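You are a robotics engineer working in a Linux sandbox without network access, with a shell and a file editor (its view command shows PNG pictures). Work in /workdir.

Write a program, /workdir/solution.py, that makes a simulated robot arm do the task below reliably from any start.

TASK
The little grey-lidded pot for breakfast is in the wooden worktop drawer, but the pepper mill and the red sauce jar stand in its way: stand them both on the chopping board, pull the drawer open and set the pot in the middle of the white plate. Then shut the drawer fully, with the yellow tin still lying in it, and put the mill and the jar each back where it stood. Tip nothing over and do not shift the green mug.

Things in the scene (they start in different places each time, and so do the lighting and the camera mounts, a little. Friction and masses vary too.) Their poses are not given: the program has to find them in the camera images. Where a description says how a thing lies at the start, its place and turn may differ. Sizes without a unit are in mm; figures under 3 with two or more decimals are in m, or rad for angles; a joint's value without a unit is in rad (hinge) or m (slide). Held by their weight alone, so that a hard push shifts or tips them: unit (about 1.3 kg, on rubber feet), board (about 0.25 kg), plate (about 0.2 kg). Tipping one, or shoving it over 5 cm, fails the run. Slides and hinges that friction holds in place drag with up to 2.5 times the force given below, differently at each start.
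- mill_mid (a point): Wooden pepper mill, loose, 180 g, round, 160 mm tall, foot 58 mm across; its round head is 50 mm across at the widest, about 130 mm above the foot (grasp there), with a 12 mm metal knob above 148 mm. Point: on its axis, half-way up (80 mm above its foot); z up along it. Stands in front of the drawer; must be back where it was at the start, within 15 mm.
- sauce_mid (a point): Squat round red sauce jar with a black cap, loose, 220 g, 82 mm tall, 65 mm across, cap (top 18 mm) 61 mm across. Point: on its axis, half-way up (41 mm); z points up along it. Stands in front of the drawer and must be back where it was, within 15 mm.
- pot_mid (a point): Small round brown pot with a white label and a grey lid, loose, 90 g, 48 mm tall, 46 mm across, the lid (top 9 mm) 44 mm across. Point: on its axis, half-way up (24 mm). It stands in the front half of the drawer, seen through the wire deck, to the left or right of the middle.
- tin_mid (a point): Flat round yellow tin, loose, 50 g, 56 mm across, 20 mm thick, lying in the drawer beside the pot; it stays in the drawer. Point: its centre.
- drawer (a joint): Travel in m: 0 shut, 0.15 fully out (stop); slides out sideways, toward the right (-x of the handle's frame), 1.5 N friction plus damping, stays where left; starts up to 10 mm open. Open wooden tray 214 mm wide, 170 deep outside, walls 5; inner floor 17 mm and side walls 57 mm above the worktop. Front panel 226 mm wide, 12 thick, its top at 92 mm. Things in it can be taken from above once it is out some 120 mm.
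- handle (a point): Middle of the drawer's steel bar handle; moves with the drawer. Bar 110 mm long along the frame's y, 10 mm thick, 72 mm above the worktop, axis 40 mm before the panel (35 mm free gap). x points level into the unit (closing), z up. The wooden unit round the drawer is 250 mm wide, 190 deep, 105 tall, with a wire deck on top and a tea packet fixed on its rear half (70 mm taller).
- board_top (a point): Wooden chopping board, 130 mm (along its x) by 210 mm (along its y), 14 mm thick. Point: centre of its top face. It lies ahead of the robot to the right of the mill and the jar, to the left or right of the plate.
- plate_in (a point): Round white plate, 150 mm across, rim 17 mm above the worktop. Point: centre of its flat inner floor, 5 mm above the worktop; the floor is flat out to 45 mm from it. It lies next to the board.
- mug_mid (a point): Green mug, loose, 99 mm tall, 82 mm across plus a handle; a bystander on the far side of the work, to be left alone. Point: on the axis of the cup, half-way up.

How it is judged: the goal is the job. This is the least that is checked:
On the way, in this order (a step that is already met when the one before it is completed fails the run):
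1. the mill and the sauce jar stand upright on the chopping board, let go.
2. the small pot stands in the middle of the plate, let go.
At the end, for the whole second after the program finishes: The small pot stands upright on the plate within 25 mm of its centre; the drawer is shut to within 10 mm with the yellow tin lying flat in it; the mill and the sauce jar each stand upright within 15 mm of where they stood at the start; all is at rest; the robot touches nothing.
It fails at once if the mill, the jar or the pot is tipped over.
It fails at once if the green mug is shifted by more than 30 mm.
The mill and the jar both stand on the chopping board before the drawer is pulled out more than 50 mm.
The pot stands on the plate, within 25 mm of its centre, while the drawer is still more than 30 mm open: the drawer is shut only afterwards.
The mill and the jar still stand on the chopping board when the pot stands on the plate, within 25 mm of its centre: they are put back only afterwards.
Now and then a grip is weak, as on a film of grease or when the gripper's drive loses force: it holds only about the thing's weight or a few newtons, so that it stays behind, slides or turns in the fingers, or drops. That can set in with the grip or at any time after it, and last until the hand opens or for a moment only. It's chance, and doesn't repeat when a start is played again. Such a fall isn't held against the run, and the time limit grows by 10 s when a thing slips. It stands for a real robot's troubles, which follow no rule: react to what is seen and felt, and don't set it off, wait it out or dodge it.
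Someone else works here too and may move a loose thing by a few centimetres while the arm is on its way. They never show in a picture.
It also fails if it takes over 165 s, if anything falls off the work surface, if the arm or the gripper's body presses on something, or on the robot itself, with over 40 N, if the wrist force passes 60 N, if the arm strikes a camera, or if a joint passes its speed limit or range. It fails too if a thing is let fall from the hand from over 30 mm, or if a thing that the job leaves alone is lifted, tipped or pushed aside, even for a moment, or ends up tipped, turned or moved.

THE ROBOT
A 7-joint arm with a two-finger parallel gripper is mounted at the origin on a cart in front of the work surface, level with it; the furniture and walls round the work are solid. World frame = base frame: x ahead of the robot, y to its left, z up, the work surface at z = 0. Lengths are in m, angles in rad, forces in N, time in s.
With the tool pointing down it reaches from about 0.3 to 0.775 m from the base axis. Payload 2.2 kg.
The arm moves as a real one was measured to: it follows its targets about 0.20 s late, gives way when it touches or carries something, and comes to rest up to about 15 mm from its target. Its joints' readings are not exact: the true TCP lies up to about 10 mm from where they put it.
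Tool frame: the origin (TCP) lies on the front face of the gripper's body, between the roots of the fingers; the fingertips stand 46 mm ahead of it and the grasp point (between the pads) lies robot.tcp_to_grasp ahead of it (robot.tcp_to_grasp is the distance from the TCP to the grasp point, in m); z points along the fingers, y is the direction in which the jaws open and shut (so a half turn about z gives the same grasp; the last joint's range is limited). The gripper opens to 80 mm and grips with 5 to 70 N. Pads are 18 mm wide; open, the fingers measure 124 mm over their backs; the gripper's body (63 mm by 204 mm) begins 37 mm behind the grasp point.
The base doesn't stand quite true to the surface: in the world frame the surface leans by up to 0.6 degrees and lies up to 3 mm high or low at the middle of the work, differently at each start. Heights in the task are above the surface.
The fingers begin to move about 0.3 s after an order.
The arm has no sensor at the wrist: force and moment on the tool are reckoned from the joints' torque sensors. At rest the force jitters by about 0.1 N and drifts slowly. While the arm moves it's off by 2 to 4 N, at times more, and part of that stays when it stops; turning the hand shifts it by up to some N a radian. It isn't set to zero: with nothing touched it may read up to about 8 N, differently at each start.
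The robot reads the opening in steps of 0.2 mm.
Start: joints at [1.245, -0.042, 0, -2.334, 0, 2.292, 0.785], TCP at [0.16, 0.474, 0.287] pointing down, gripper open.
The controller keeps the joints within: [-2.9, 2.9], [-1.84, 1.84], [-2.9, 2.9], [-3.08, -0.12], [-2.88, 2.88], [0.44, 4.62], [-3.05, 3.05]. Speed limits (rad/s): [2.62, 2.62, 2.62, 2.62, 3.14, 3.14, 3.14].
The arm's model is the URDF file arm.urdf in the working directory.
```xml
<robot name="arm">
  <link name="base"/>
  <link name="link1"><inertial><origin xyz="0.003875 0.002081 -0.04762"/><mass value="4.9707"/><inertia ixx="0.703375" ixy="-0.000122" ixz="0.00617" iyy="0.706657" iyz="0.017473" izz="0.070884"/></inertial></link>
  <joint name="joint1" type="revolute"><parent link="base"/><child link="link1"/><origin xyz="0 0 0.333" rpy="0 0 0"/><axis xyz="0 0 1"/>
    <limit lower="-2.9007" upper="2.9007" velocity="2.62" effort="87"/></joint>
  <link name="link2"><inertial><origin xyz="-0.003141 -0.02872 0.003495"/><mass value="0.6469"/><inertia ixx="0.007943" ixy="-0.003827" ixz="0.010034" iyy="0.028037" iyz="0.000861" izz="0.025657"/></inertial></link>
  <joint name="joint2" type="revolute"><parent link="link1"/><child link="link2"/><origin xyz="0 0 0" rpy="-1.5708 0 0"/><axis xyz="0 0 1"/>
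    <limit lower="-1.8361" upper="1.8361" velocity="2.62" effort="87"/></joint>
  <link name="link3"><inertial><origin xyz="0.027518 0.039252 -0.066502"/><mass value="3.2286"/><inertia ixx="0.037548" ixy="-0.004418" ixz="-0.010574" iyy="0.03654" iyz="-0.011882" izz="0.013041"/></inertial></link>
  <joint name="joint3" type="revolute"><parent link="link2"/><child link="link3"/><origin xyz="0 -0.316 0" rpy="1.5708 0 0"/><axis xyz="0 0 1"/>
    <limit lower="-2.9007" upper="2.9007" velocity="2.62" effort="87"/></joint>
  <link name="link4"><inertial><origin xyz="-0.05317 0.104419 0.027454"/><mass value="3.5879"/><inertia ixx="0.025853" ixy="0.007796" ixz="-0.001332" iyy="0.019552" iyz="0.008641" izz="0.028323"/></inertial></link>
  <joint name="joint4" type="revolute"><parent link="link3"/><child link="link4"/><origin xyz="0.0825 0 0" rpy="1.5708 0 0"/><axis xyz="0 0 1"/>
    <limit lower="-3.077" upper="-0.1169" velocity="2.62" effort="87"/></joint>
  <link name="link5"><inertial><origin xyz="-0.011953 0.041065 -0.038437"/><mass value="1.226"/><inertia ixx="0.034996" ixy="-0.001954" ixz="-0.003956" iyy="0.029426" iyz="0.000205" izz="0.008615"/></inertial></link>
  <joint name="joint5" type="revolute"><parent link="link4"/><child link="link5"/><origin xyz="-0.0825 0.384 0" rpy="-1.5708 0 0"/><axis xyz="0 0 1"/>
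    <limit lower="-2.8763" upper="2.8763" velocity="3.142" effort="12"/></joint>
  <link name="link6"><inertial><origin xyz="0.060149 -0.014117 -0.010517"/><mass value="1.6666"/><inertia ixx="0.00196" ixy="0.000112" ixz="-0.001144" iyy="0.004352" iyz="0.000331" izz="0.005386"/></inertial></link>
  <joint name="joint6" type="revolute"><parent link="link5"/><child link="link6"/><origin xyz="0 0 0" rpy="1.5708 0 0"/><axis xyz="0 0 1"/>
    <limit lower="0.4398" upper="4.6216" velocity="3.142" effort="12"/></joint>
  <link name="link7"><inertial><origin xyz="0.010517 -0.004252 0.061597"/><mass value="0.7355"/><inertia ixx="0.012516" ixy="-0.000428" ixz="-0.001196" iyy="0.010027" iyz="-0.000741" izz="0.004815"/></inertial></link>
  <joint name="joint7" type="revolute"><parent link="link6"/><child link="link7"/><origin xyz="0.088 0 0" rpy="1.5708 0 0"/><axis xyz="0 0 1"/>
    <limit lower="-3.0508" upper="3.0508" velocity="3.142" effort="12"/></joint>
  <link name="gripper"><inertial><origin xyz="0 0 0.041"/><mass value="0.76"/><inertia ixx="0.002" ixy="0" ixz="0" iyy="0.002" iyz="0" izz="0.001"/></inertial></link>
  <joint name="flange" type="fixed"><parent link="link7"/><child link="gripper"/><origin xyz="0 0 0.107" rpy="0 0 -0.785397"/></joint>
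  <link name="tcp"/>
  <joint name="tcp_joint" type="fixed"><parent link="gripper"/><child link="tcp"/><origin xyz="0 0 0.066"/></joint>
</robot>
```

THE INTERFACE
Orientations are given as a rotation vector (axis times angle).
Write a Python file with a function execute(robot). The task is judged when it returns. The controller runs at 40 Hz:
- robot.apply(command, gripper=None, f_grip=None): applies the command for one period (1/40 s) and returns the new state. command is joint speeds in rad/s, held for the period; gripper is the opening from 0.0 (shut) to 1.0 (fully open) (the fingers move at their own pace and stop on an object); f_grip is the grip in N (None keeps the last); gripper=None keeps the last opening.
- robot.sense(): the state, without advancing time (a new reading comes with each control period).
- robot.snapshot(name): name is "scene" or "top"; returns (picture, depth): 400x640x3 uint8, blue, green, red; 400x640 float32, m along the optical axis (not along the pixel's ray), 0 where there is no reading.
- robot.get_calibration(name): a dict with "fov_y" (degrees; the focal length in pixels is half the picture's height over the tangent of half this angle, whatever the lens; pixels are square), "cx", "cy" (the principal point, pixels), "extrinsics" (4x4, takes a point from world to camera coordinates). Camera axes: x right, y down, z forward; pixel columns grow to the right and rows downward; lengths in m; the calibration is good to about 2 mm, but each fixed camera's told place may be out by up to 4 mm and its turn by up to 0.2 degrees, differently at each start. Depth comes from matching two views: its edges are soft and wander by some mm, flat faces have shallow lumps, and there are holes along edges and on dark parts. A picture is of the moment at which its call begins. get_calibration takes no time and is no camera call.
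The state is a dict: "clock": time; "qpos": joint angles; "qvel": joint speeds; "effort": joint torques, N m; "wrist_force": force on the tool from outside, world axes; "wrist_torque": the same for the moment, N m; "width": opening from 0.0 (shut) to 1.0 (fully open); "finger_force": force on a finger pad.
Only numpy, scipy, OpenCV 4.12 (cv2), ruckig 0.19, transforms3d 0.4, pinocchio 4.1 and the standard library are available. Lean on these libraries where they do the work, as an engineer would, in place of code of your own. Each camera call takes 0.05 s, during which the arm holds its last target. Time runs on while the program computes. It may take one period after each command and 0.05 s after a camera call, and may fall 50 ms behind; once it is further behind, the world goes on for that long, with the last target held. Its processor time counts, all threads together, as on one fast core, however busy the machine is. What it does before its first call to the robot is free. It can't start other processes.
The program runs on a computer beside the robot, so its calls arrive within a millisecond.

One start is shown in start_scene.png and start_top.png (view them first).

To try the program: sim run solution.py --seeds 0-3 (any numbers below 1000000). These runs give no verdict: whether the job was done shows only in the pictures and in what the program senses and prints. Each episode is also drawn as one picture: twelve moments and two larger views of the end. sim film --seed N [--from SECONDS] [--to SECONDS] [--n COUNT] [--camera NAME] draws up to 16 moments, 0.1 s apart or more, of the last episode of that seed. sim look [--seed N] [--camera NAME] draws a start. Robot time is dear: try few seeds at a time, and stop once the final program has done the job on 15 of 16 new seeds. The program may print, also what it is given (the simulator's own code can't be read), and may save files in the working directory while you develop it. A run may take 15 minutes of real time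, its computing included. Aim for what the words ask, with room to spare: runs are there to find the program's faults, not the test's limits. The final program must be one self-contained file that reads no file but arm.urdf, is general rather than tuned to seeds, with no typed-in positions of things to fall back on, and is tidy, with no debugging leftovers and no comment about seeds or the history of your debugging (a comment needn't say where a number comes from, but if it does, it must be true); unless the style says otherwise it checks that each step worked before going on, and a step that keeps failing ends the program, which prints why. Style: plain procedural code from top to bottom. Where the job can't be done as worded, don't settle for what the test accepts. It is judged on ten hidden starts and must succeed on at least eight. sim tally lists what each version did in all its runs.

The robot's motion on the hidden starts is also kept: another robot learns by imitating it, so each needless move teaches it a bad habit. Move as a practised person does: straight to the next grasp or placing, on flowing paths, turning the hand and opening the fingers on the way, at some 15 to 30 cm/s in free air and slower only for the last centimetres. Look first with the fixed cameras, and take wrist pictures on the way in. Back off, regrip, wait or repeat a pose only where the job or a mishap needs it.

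View /workdir/start_scene.png

View /workdir/start_top.png

```bash
cd /workdir; ls -la; sim --help; cat arm.urdf | head -5; nproc; python3 -V; python3 -c "import matplotlib"
```

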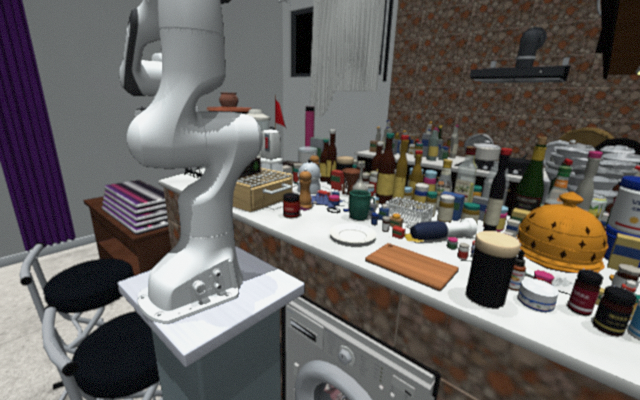

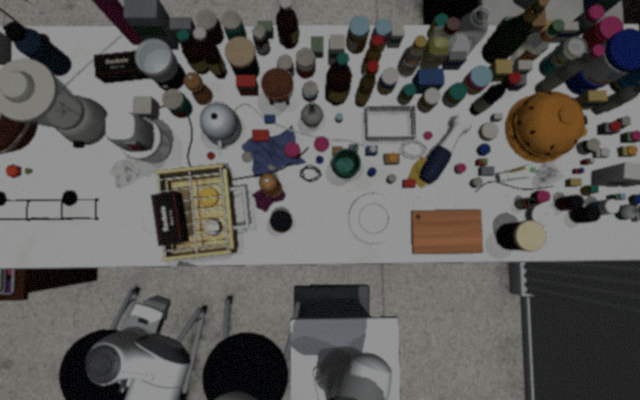

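```text
total 884
drwxr-xr-x  3 agent agent   4096 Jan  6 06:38 .
drwxr-xr-x 23 root  root    4096 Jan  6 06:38 ..
-rw-r--r--  1 agent agent   3567 Jan  1  1970 arm.urdf
drwxr-xr-x  2 agent agent   4096 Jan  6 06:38 pics
-rw-r--r--  1 agent agent 453672 Jan  1  1970 start_scene.png
-rw-r--r--  1 agent agent 433106 Jan  1  1970 start_top.png
usage: sim [-h] {run,look,film,tally} ...

positional arguments:
  {run,look,film,tally}

options:
  -h, --help            show this help message and exit
<robot name="arm">
  <link name="base"/>
  <link name="link1"><inertial><origin xyz="0.003875 0.002081 -0.04762"/><mass value="4.9707"/><inertia ixx="0.703375" ixy="-0.000122" ixz="0.00617" iyy="0.706657" iyz="0.017473" izz="0.070884"/></inertial></link>
  <joint name="joint1" type="revolute"><parent link="base"/><child link="link1"/><origin xyz="0 0 0.333" rpy="0 0 0"/><axis xyz="0 0 1"/>
    <limit lower="-2.9007" upper="2.9007" velocity="2.62" effort="87"/></joint>
4
Python 3.13.15
Traceback (most recent call last):
  File "<string>", line 1, in <module>
    import matplotlib
ModuleNotFoundError: No module named 'matplotlib'
```

```bash
cd /workdir; ls pics; for c in run look film tally; do sim $c --help; done; python3 -m pip list 2>/dev/null
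```

```text
usage: sim run [-h] [--seeds SEEDS] [--film] program

positional arguments:
  program

options:
  -h, --help     show this help message and exit
  --seeds SEEDS
  --film
usage: sim look [-h] [--seed SEED] [--camera CAMERA]

options:
  -h, --help       show this help message and exit
  --seed SEED
  --camera CAMERA
usage: sim film [-h] [--seed SEED] [--from START] [--to STOP] [--n N]
                [--camera CAMERA]

options:
  -h, --help       show this help message and exit
  --seed SEED
  --from START
  --to STOP
  --n N
  --camera CAMERA
usage: sim tally [-h] [program]

positional arguments:
  program

options:
  -h, --help  show this help message and exit
```

```bash
cd /workdir; mkdir -p data; cat > cap.py <<'E'
import numpy as np, time, os, pickle
def execute(robot):
    d={'state':robot.sense()}
    for n in ('top','scene'):
        d[n]=[robot.snapshot(n) for _ in range(4)]
        d[n+'_cal']=robot.get_calibration(n)
    key='%.5f'%abs(np.array(d['top_cal']['extrinsics'])[0,3])
    pickle.dump(d,open('/workdir/data/cap_%s.pkl'%key,'wb'))
    print(key, d['state'], d['top_cal'], d['scene_cal'], robot.tcp_to_grasp, [a for a in dir(robot) if not a.startswith('_')])
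E
time sim run cap.py --seeds 0-3; ls data pics
```

```text
seed 0: ran (1.7 s)
  peaks (forces smoothed over 0.04 s; joint_speed as a share of its limit): {'wrist_N': 0.02, 'joint_speed': 0.0}
  printed:
    0.10065 {'clock': 0.0, 'qpos': array([ 1.24489827e+00, -4.08270208e-02, -5.76265478e-05, -2.33367179e+00,
           -1.65963680e-07,  2.29231329e+00,  7.85403307e-01]), 'qvel': array([-1.32817560e-03, -1.28520304e-03, -1.17522429e-03, -4.56203047e-04,
            7.15476137e-04,  2.52312193e-03, -4.87522341e-05]), 'effort': array([  0.52504154, -27.84831603,   0.48924612,  20.79512518,
             0.62461259,   1.97964379,  -0.09973116]), 'wrist_force': array([ 1.47068901,  1.42239973, -2.29294035]), 'wrist_torque': array([ 0.18229329, -0.34810382, -0.0999155 ]), 'finger_force': 0.0, 'width': 0.9997267080745342} {'fov_y': 45.82179908783362, 'cx': 319.26280958944784, 'cy': 202.75161425985198, 'extrinsics': array([[ 0.00409861, -0.99998467, -0.00372257,  0.10065058],
           [-0.99660131, -0.00377841, -0.08228938,  0.50803232],
           [ 0.08227406,  0.00404719, -0.99660153,  1.35408649],
           [ 0.        ,  0.        ,  0.        ,  1.        ]])} {'fov_y': 65.1042289495913, 'cx': 317.30707121403543, 'cy': 196.94106664698504, 'extrinsics': array([[ 0.66111854, -0.74951207, -0.03396959, -0.26035594],
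           [-0.25012275, -0.17748652, -0.9518073 ,  0.20894479],
           [ 0.70736192,  0.63775402, -0.30480965,  0.75060395],
           [ 0.        ,  0.        ,  0.        ,  1.        ]])} 0.0374 ['Unreachable', 'apply', 'get_calibration', 'sense', 'snapshot', 'tcp_to_grasp']
seed 1: ran (1.7 s)
  peaks (forces smoothed over 0.04 s; joint_speed as a share of its limit): {'wrist_N': 0.04, 'joint_speed': 0.0}
  printed:
    0.09161 {'clock': 0.0, 'qpos': array([ 1.24490037e+00, -4.08177853e-02,  9.17015959e-07, -2.33367187e+00,
            7.62172355e-07,  2.29231945e+00,  7.85399125e-01]), 'qvel': array([-0.0011368 , -0.00030526,  0.00119051,  0.00090685,  0.00061899,
            0.00149261,  0.00046178]), 'effort': array([  0.186948  , -27.13074778,   0.15888256,  21.79912397,
             0.42358374,   2.68765623,  -0.10535984]), 'wrist_force': array([-0.17614428, -2.35723658, -0.61827963]), 'wrist_torque': array([-0.10313362,  0.02844307, -0.10142253]), 'finger_force': 0.0, 'width': 0.9997267080745342} {'fov_y': 45.82179908783362, 'cx': 319.26280958944784, 'cy': 202.75161425985198, 'extrinsics': array([[-0.01930336, -0.99978559,  0.007493  ,  0.09161297],
           [-0.99859058,  0.01890862, -0.04959153,  0.47438408],
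           [ 0.04943921, -0.00843972, -0.99874148,  1.36549629],
           [ 0.        ,  0.        ,  0.        ,  1.        ]])} {'fov_y': 65.1042289495913, 'cx': 317.30707121403543, 'cy': 196.94106664698504, 'extrinsics': array([[ 0.66340886, -0.7482097 , -0.00842169, -0.26663022],
           [-0.24216509, -0.20404196, -0.94853727,  0.21369077],
           [ 0.70798641,  0.63130747, -0.31655351,  0.72941572],
           [ 0.        ,  0.        ,  0.        ,  1.        ]])} 0.0374 ['Unreachable', 'apply', 'get_calibration', 'sense', 'snapshot', 'tcp_to_grasp']
seed 2: ran (1.7 s)
  peaks (forces smoothed over 0.04 s; joint_speed as a share of its limit): {'wrist_N': 0.03, 'joint_speed': 0.0}
  printed:
    0.10440 {'clock': 0.0, 'qpos': array([ 1.24490317e+00, -4.08269133e-02, -7.42462238e-05, -2.33367255e+00,
           -1.75850494e-06,  2.29232039e+00,  7.85400226e-01]), 'qvel': array([ 0.00078589,  0.00015552,  0.00072565, -0.00114596,  0.00043014,
            0.00047408,  0.0003517 ]), 'effort': array([-3.66598670e-02, -2.80850015e+01, -6.13325527e-02,  2.15886151e+01,
            3.32781166e-01,  2.44128408e+00, -2.03186481e-02]), 'wrist_force': array([-0.12251424, -0.07507186, -2.23419131]), 'wrist_torque': array([ 0.07535901,  0.15505848, -0.01123752]), 'finger_force': 0.0, 'width': 0.9997267080745342} {'fov_y': 45.82179908783362, 'cx': 319.26280958944784, 'cy': 202.75161425985198, 'extrinsics': array([[-0.02905417, -0.99951018, -0.01162986,  0.10440128],
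           [-0.99633994,  0.02989381, -0.08008171,  0.48790121],
           [ 0.08039015,  0.00926059, -0.99672046,  1.37603066],
           [ 0.        ,  0.        ,  0.        ,  1.        ]])} {'fov_y': 65.1042289495913, 'cx': 317.30707121403543, 'cy': 196.94106664698504, 'extrinsics': array([[ 6.65356114e-01, -7.46526051e-01,  3.10983345e-04,
            -2.70178397e-01],
           [-2.32195362e-01, -2.07344586e-01, -9.50312336e-01,
             1.97654622e-01],
           [ 7.09497396e-01,  6.32223915e-01, -3.11297874e-01,
             7.56969515e-01],
           [ 0.00000000e+00,  0.00000000e+00,  0.00000000e+00,
             1.00000000e+00]])} 0.0374 ['Unreachable', 'apply', 'get_calibration', 'sense', 'snapshot', 'tcp_to_grasp']
seed 3: ran (1.7 s)
  peaks (forces smoothed over 0.04 s; joint_speed as a share of its limit): {'wrist_N': 0.04, 'joint_speed': 0.0}
  printed:
    0.09749 {'clock': 0.0, 'qpos': array([ 1.24490144e+00, -4.08265409e-02, -1.68466914e-04, -2.33367383e+00,
            3.37381321e-06,  2.29231810e+00,  7.85401134e-01]), 'qvel': array([ 9.43114692e-05,  7.37015393e-04, -2.42528852e-04, -2.26450800e-04,
            4.60972831e-05, -7.51402843e-04,  4.81031978e-05]), 'effort': array([ 6.37268224e-01, -2.61711047e+01,  6.10584622e-01,  1.96291780e+01,
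            5.09738117e-01,  1.92443878e+00, -2.24706273e-02]), 'wrist_force': array([0.97578114, 0.65979859, 1.387522  ]), 'wrist_torque': array([ 0.08817653, -0.09459027, -0.02372384]), 'finger_force': 0.0, 'width': 0.9997267080745342} {'fov_y': 45.82179908783362, 'cx': 319.26280958944784, 'cy': 202.75161425985198, 'extrinsics': array([[-0.01252047, -0.99989372, -0.00746879,  0.09749235],
           [-0.99707368,  0.01304781, -0.07532482,  0.48614423],
           [ 0.07541427,  0.00650383, -0.99713108,  1.37116252],
           [ 0.        ,  0.        ,  0.        ,  1.        ]])} {'fov_y': 65.1042289495913, 'cx': 317.30707121403543, 'cy': 196.94106664698504, 'extrinsics': array([[ 0.68272752, -0.73007197,  0.02963198, -0.26086923],
           [-0.20019196, -0.22590434, -0.95335744,  0.19993864],
           [ 0.70271354,  0.64495128, -0.30038564,  0.74586422],
           [ 0.        ,  0.        ,  0.        ,  1.        ]])} 0.0374 ['Unreachable', 'apply', 'get_calibration', 'sense', 'snapshot', 'tcp_to_grasp']
4 run
data:
cap_0.09161.pkl
cap_0.09749.pkl
cap_0.10065.pkl
cap_0.10440.pkl

pics:

real	0m33.485s
user	0m0.076s
sys	0m0.001s
```

```bash
cd /workdir; cat > v1.py <<'E'
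import pickle,glob,numpy as np,cv2
ims=[];ds=[];sc=[]
for f in sorted(glob.glob('data/cap_*.pkl')):
    d=pickle.load(open(f,'rb'))
    cal=d['top_cal'];im,dep=d['top'][0]
    fo=200/np.tan(np.radians(cal['fov_y'])/2)
    T=np.linalg.inv(cal['extrinsics']);print(f,T[:3,3],np.linalg.inv(d['scene_cal']['extrinsics'])[:3,3])
    v,u=np.mgrid[:400,:640]
    P=np.dstack([(u-cal['cx'])/fo*dep,(v-cal['cy'])/fo*dep,dep])@T[:3,:3].T+T[:3,3]
    z=P[...,2];h=cv2.applyColorMap(np.clip((z+.01)/.2*255,0,255).astype('uint8'),cv2.COLORMAP_TURBO);h[dep==0]=0
    s=np.s_[110:290,120:520]
    ims.append(np.vstack([cv2.resize(im[s],None,fx=4,fy=4,interpolation=cv2.INTER_CUBIC),cv2.resize(h[s],None,fx=4,fy=4,interpolation=cv2.INTER_NEAREST)]))
    cv2.imwrite('pics/t%d.png'%len(ims),ims[-1])
    st=np.array([x[1] for x in d['top']]);ok=(st>0).all(0);print(np.median(st.std(0)[ok]), np.array([x[0] for x in d['top']]).astype(float).std(0).mean())
    sc.append(cv2.resize(d['scene'][0][0][130:320,200:500],None,fx=3,fy=3,interpolation=cv2.INTER_CUBIC))
cv2.imwrite('pics/sc.png',np.vstack([np.hstack(sc[:2]),np.hstack(sc[2:4])]))
E
python3 v1.py
```

View /workdir/pics/t1.png

View /workdir/pics/t2.png

View /workdir/pics/sc.png

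```text
data/cap_0.09161.pkl [0.40797485 0.09414779 1.38661675] [-0.28778313 -0.61637903  0.43134729]
0.0033520008 1.8799161765501762
data/cap_0.09749.pkl [0.38253704 0.08222106 1.40457564] [-0.30600017 -0.62633238  0.42238996]
0.003467034 1.846414679329521
data/cap_0.10065.pkl [0.39448696 0.09708835 1.39166501] [-0.30656067 -0.63675572  0.41882232]
0.0033776222 1.815330569292496
data/cap_0.10440.pkl [0.37852945 0.07702205 1.41180404] [-0.31140857 -0.63928683  0.42356065]
0.0034985666 1.832163759253246
```

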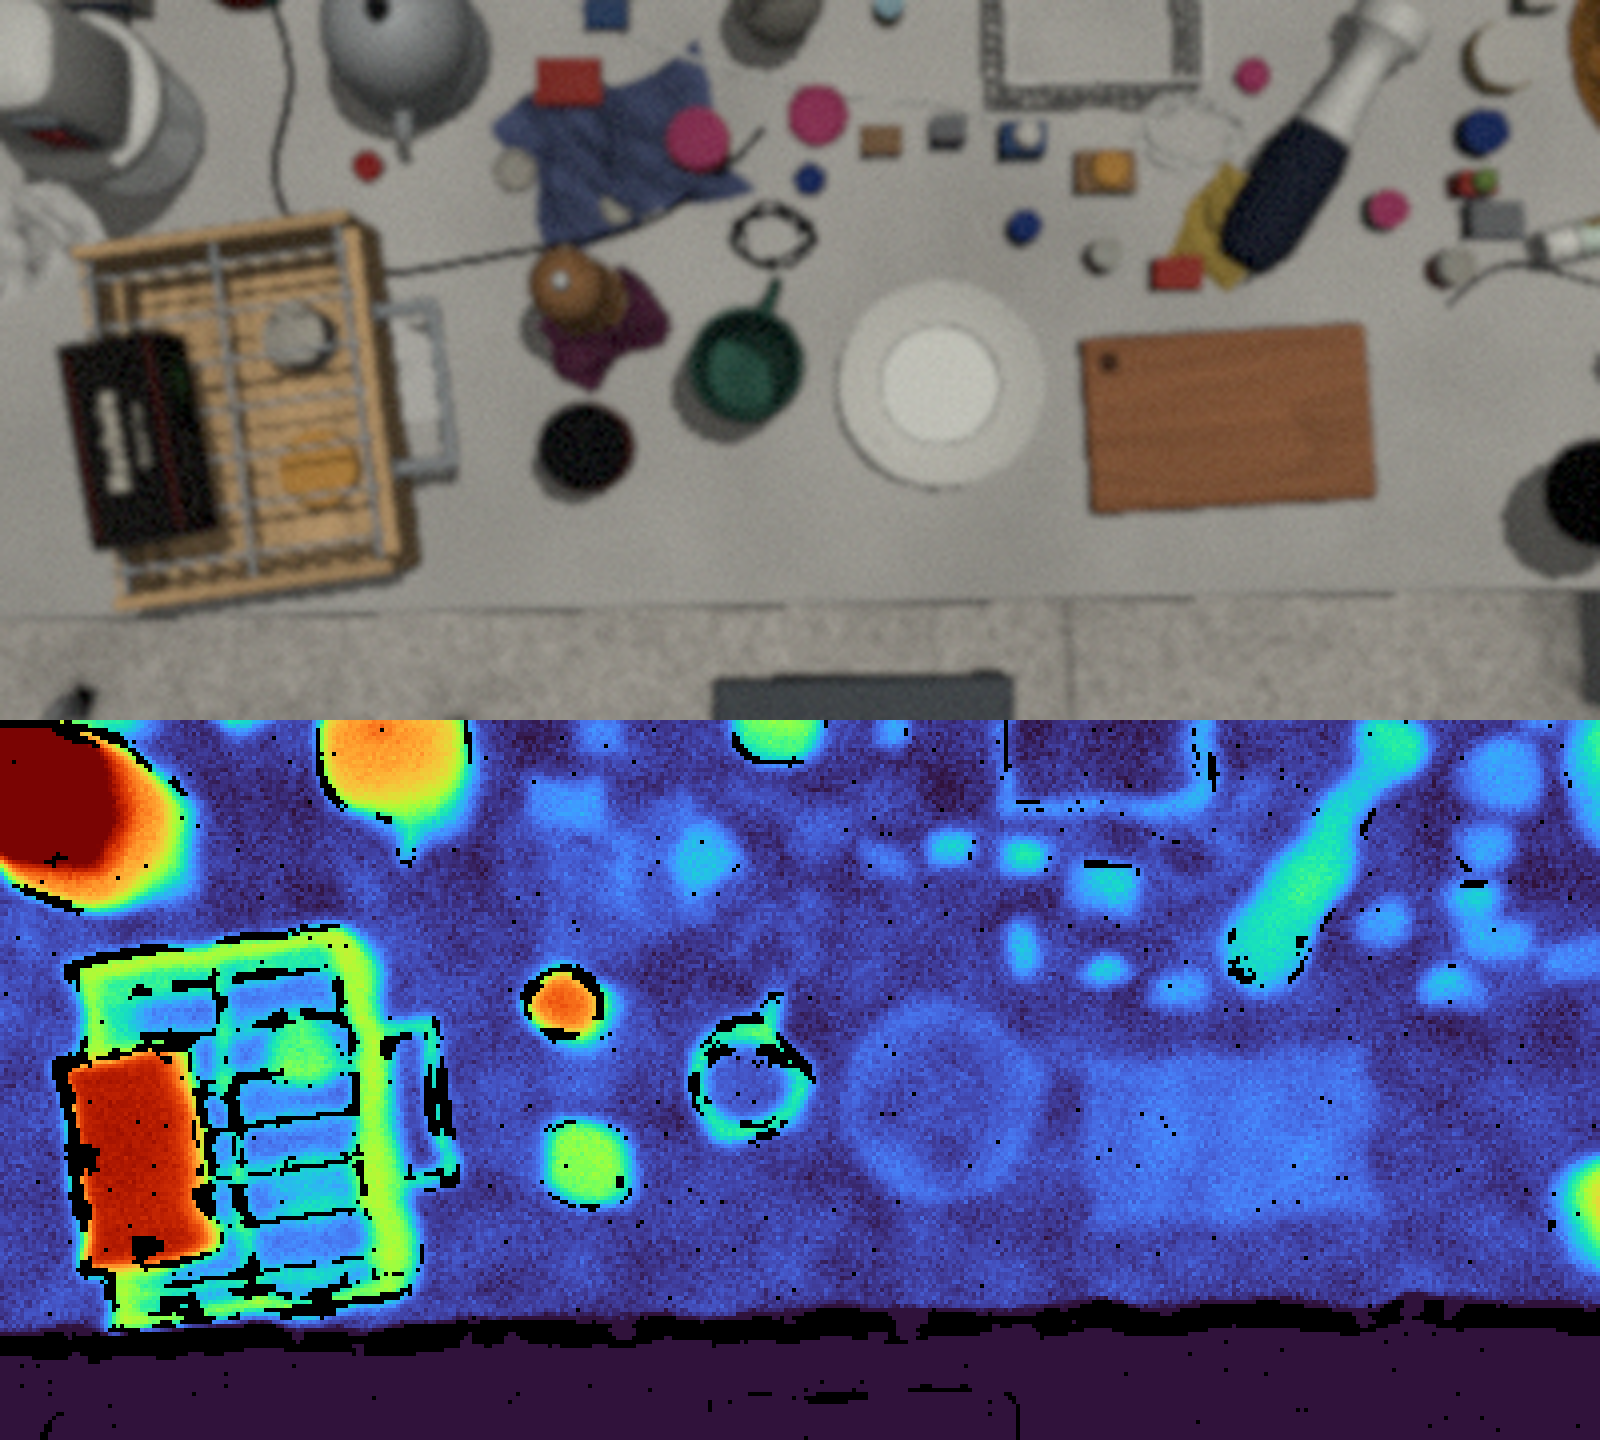

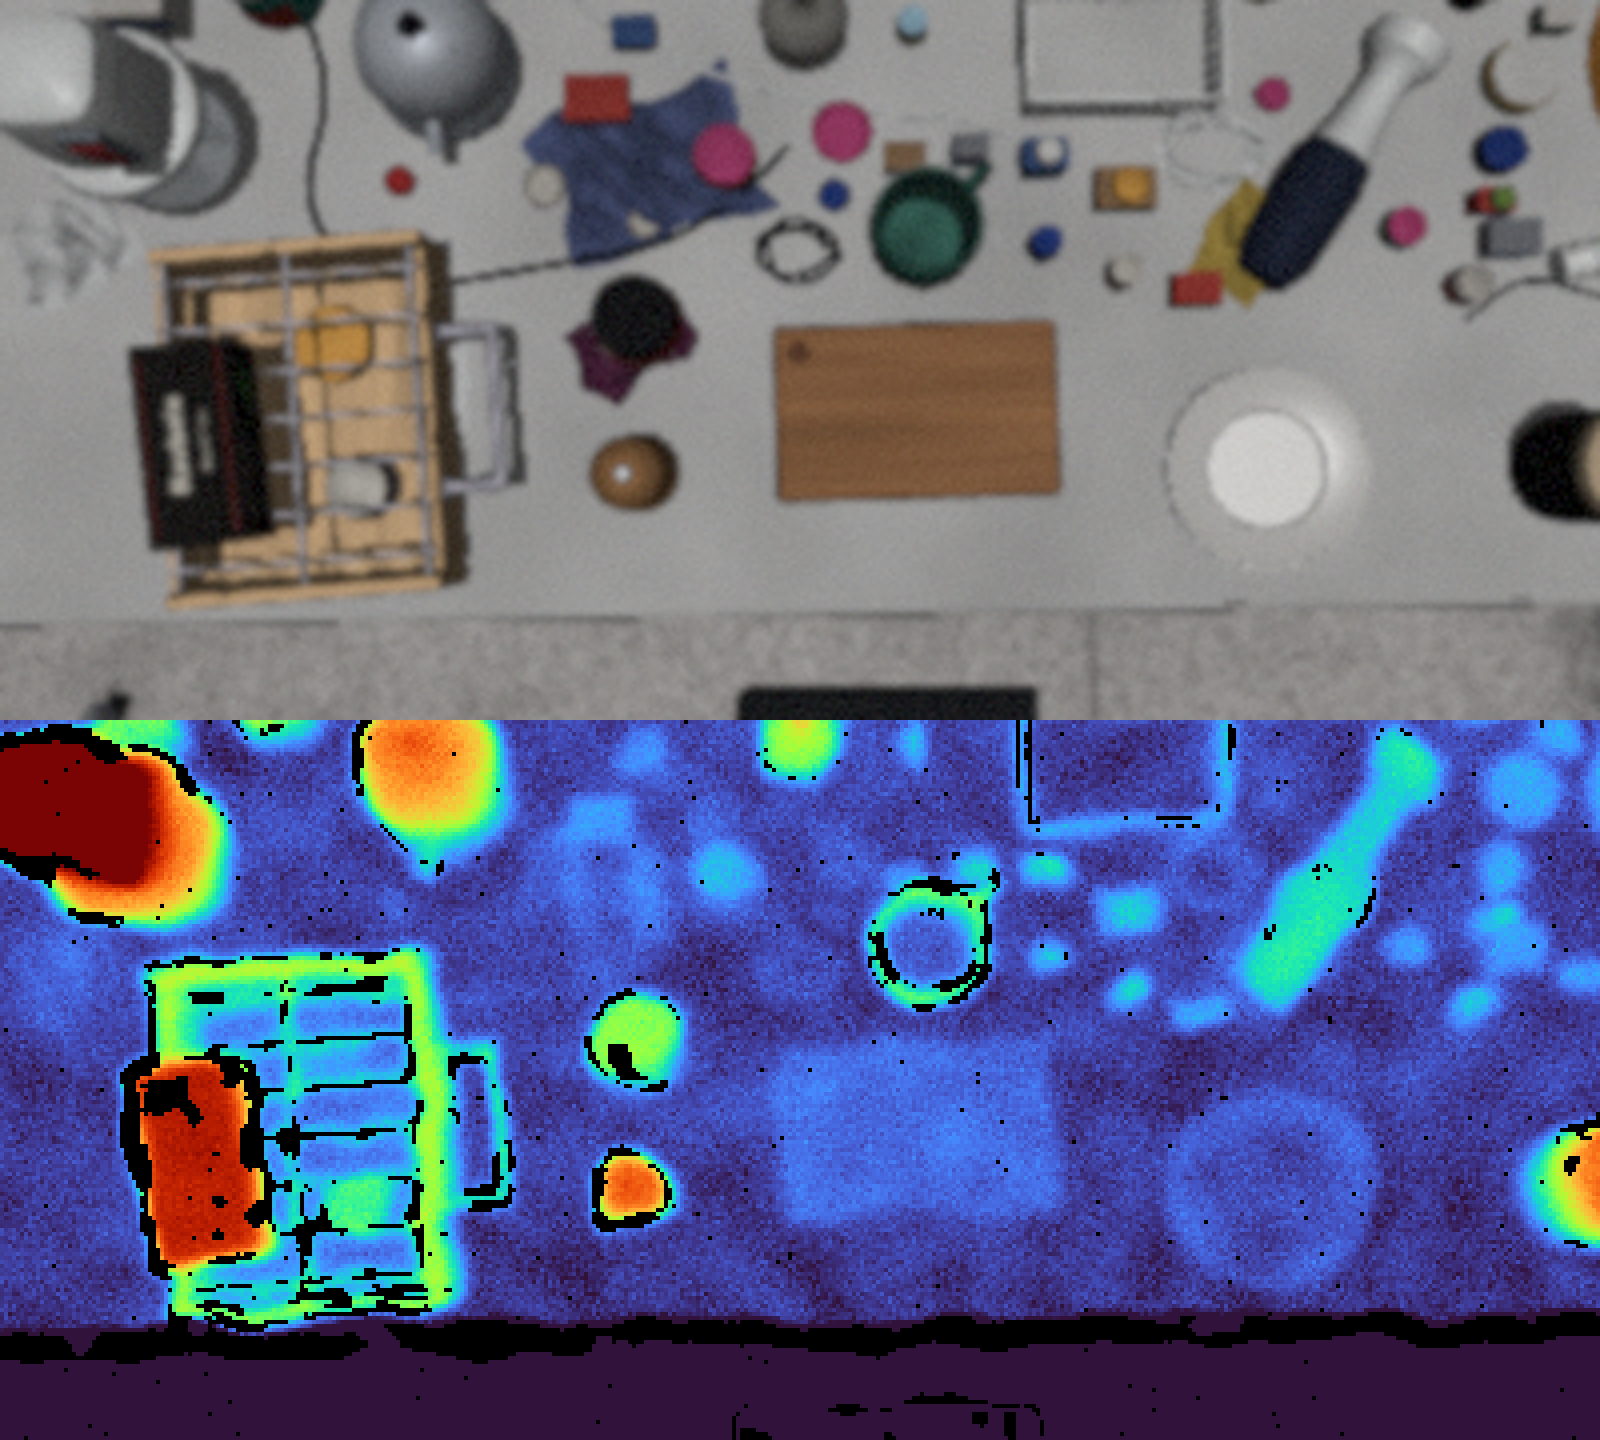

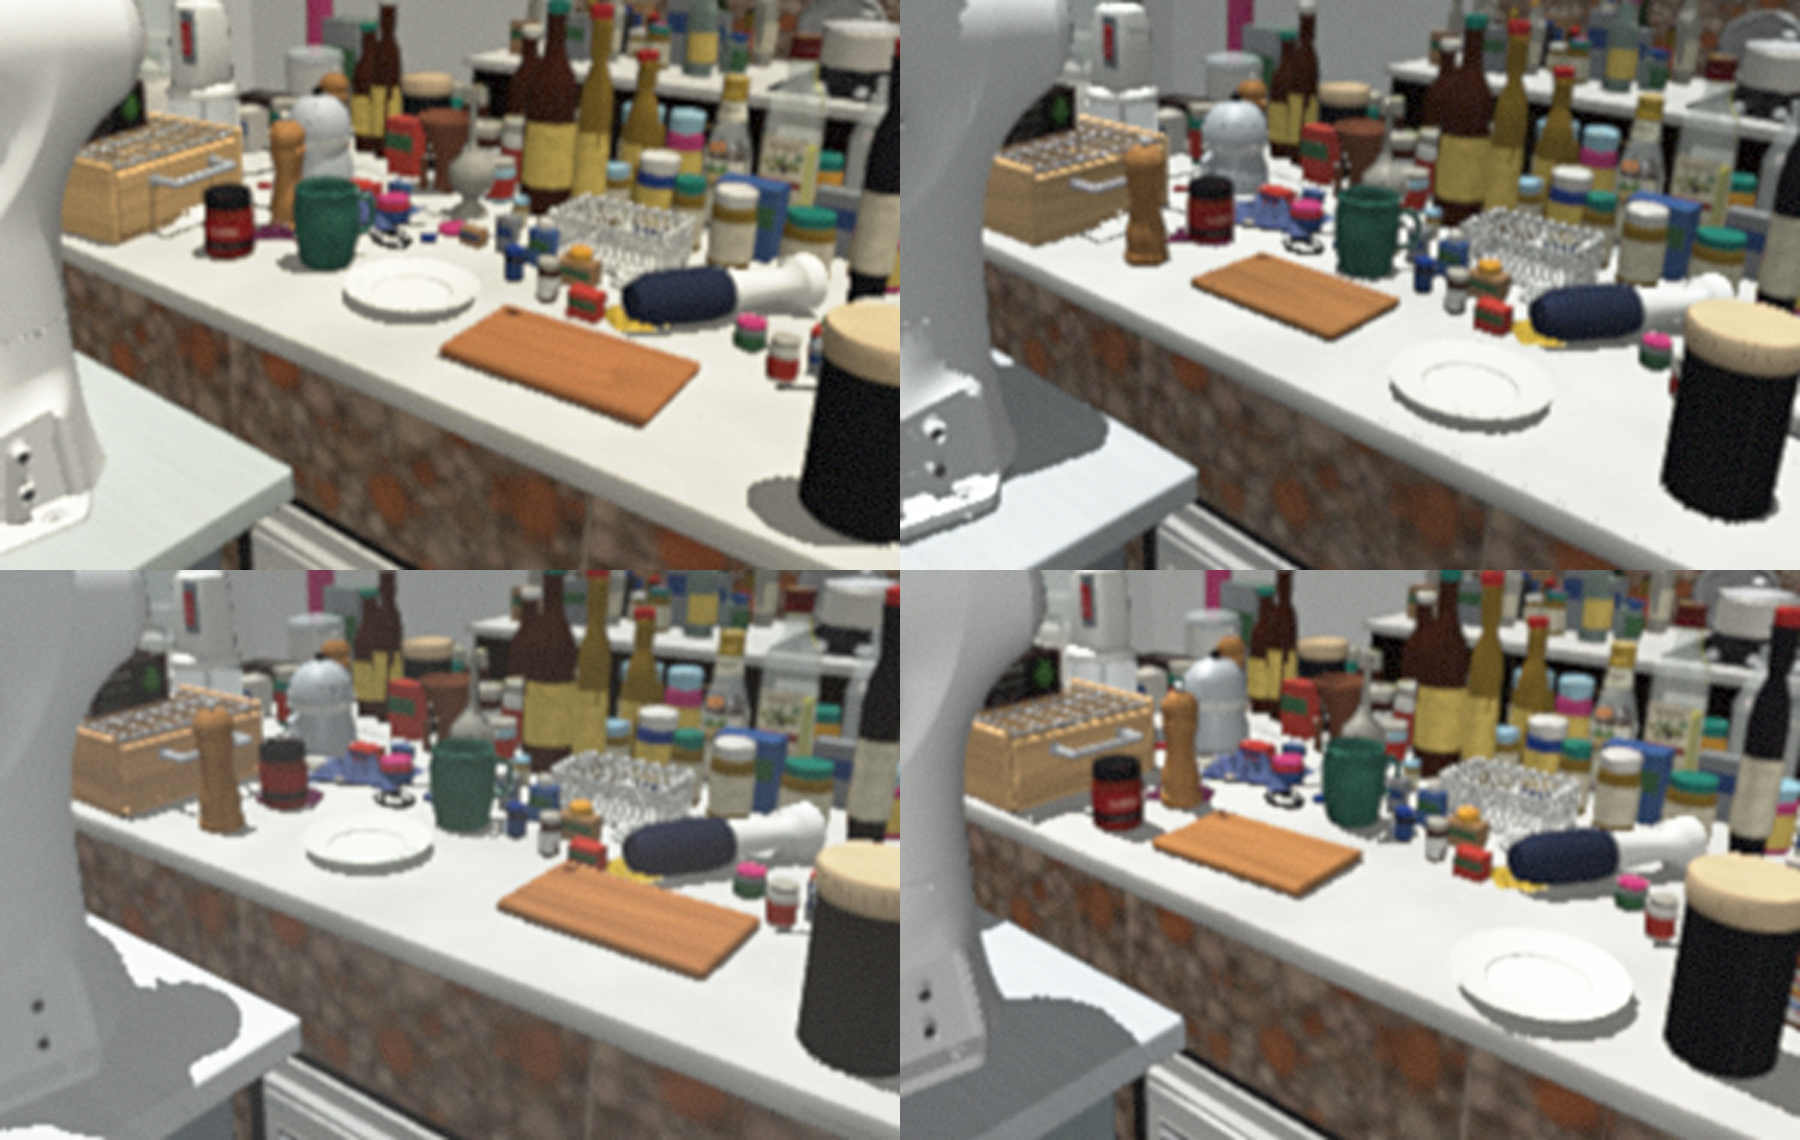

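```bash
cd /workdir; sed -i 's/^    print(key.*/    print(key)/' cap.py; sim run cap.py --seeds 4-11 | grep -v peaks | paste - - - ; cat > v2.py <<'E'
import pickle,glob,numpy as np,cv2,os
ims=[]
for f in sorted(glob.glob('data/cap_*.pkl'),key=os.path.getmtime):
    d=pickle.load(open(f,'rb'))
    cal=d['top_cal'];im,dep=d['top'][0]
    fo=200/np.tan(np.radians(cal['fov_y'])/2);E=np.array(cal['extrinsics'])
    X,Y=np.meshgrid(np.arange(.75,.3,-.00135),np.arange(.75,-.45,-.00135),indexing='ij')
    P=np.dstack([X,Y,X*0+.05])@E[:3,:3].T+E[:3,3]
    o=cv2.remap(im,(P[...,0]/P[...,2]*fo+cal['cx']).astype('f4'),(P[...,1]/P[...,2]*fo+cal['cy']).astype('f4'),cv2.INTER_CUBIC)
    for x in np.arange(.3,.75,.1): cv2.line(o,(0,int((.75-x)/.00135)),(10,int((.75-x)/.00135)),(0,0,255));cv2.putText(o,'%.1f'%x,(10,int((.75-x)/.00135)),0,.4,(0,0,255))
    for x in np.arange(-.4,.75,.1): cv2.putText(o,'|%.1f'%x,(int((.75-x)/.00135),325),0,.4,(0,0,255))
    cv2.putText(o,f[9:-4],(50,20),0,.6,(0,255,255))
    ims.append(o)
cv2.imwrite('pics/all.png',np.vstack([np.hstack(ims[i:i+2]) for i in range(0,12,2)]))
E
python3 v2.py
```

View /workdir/pics/all.png

```text
seed 4: ran (1.7 s)	  printed:	    0.09580
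seed 5: ran (1.7 s)	  printed:	    0.09623
seed 6: ran (1.7 s)	  printed:	    0.06982
seed 7: ran (1.7 s)	  printed:	    0.07355
seed 8: ran (1.7 s)	  printed:	    0.09397
seed 9: ran (1.7 s)	  printed:	    0.10058
seed 10: ran (1.7 s)	  printed:	    0.08220
seed 11: ran (1.7 s)	  printed:	    0.08736
8 run
```

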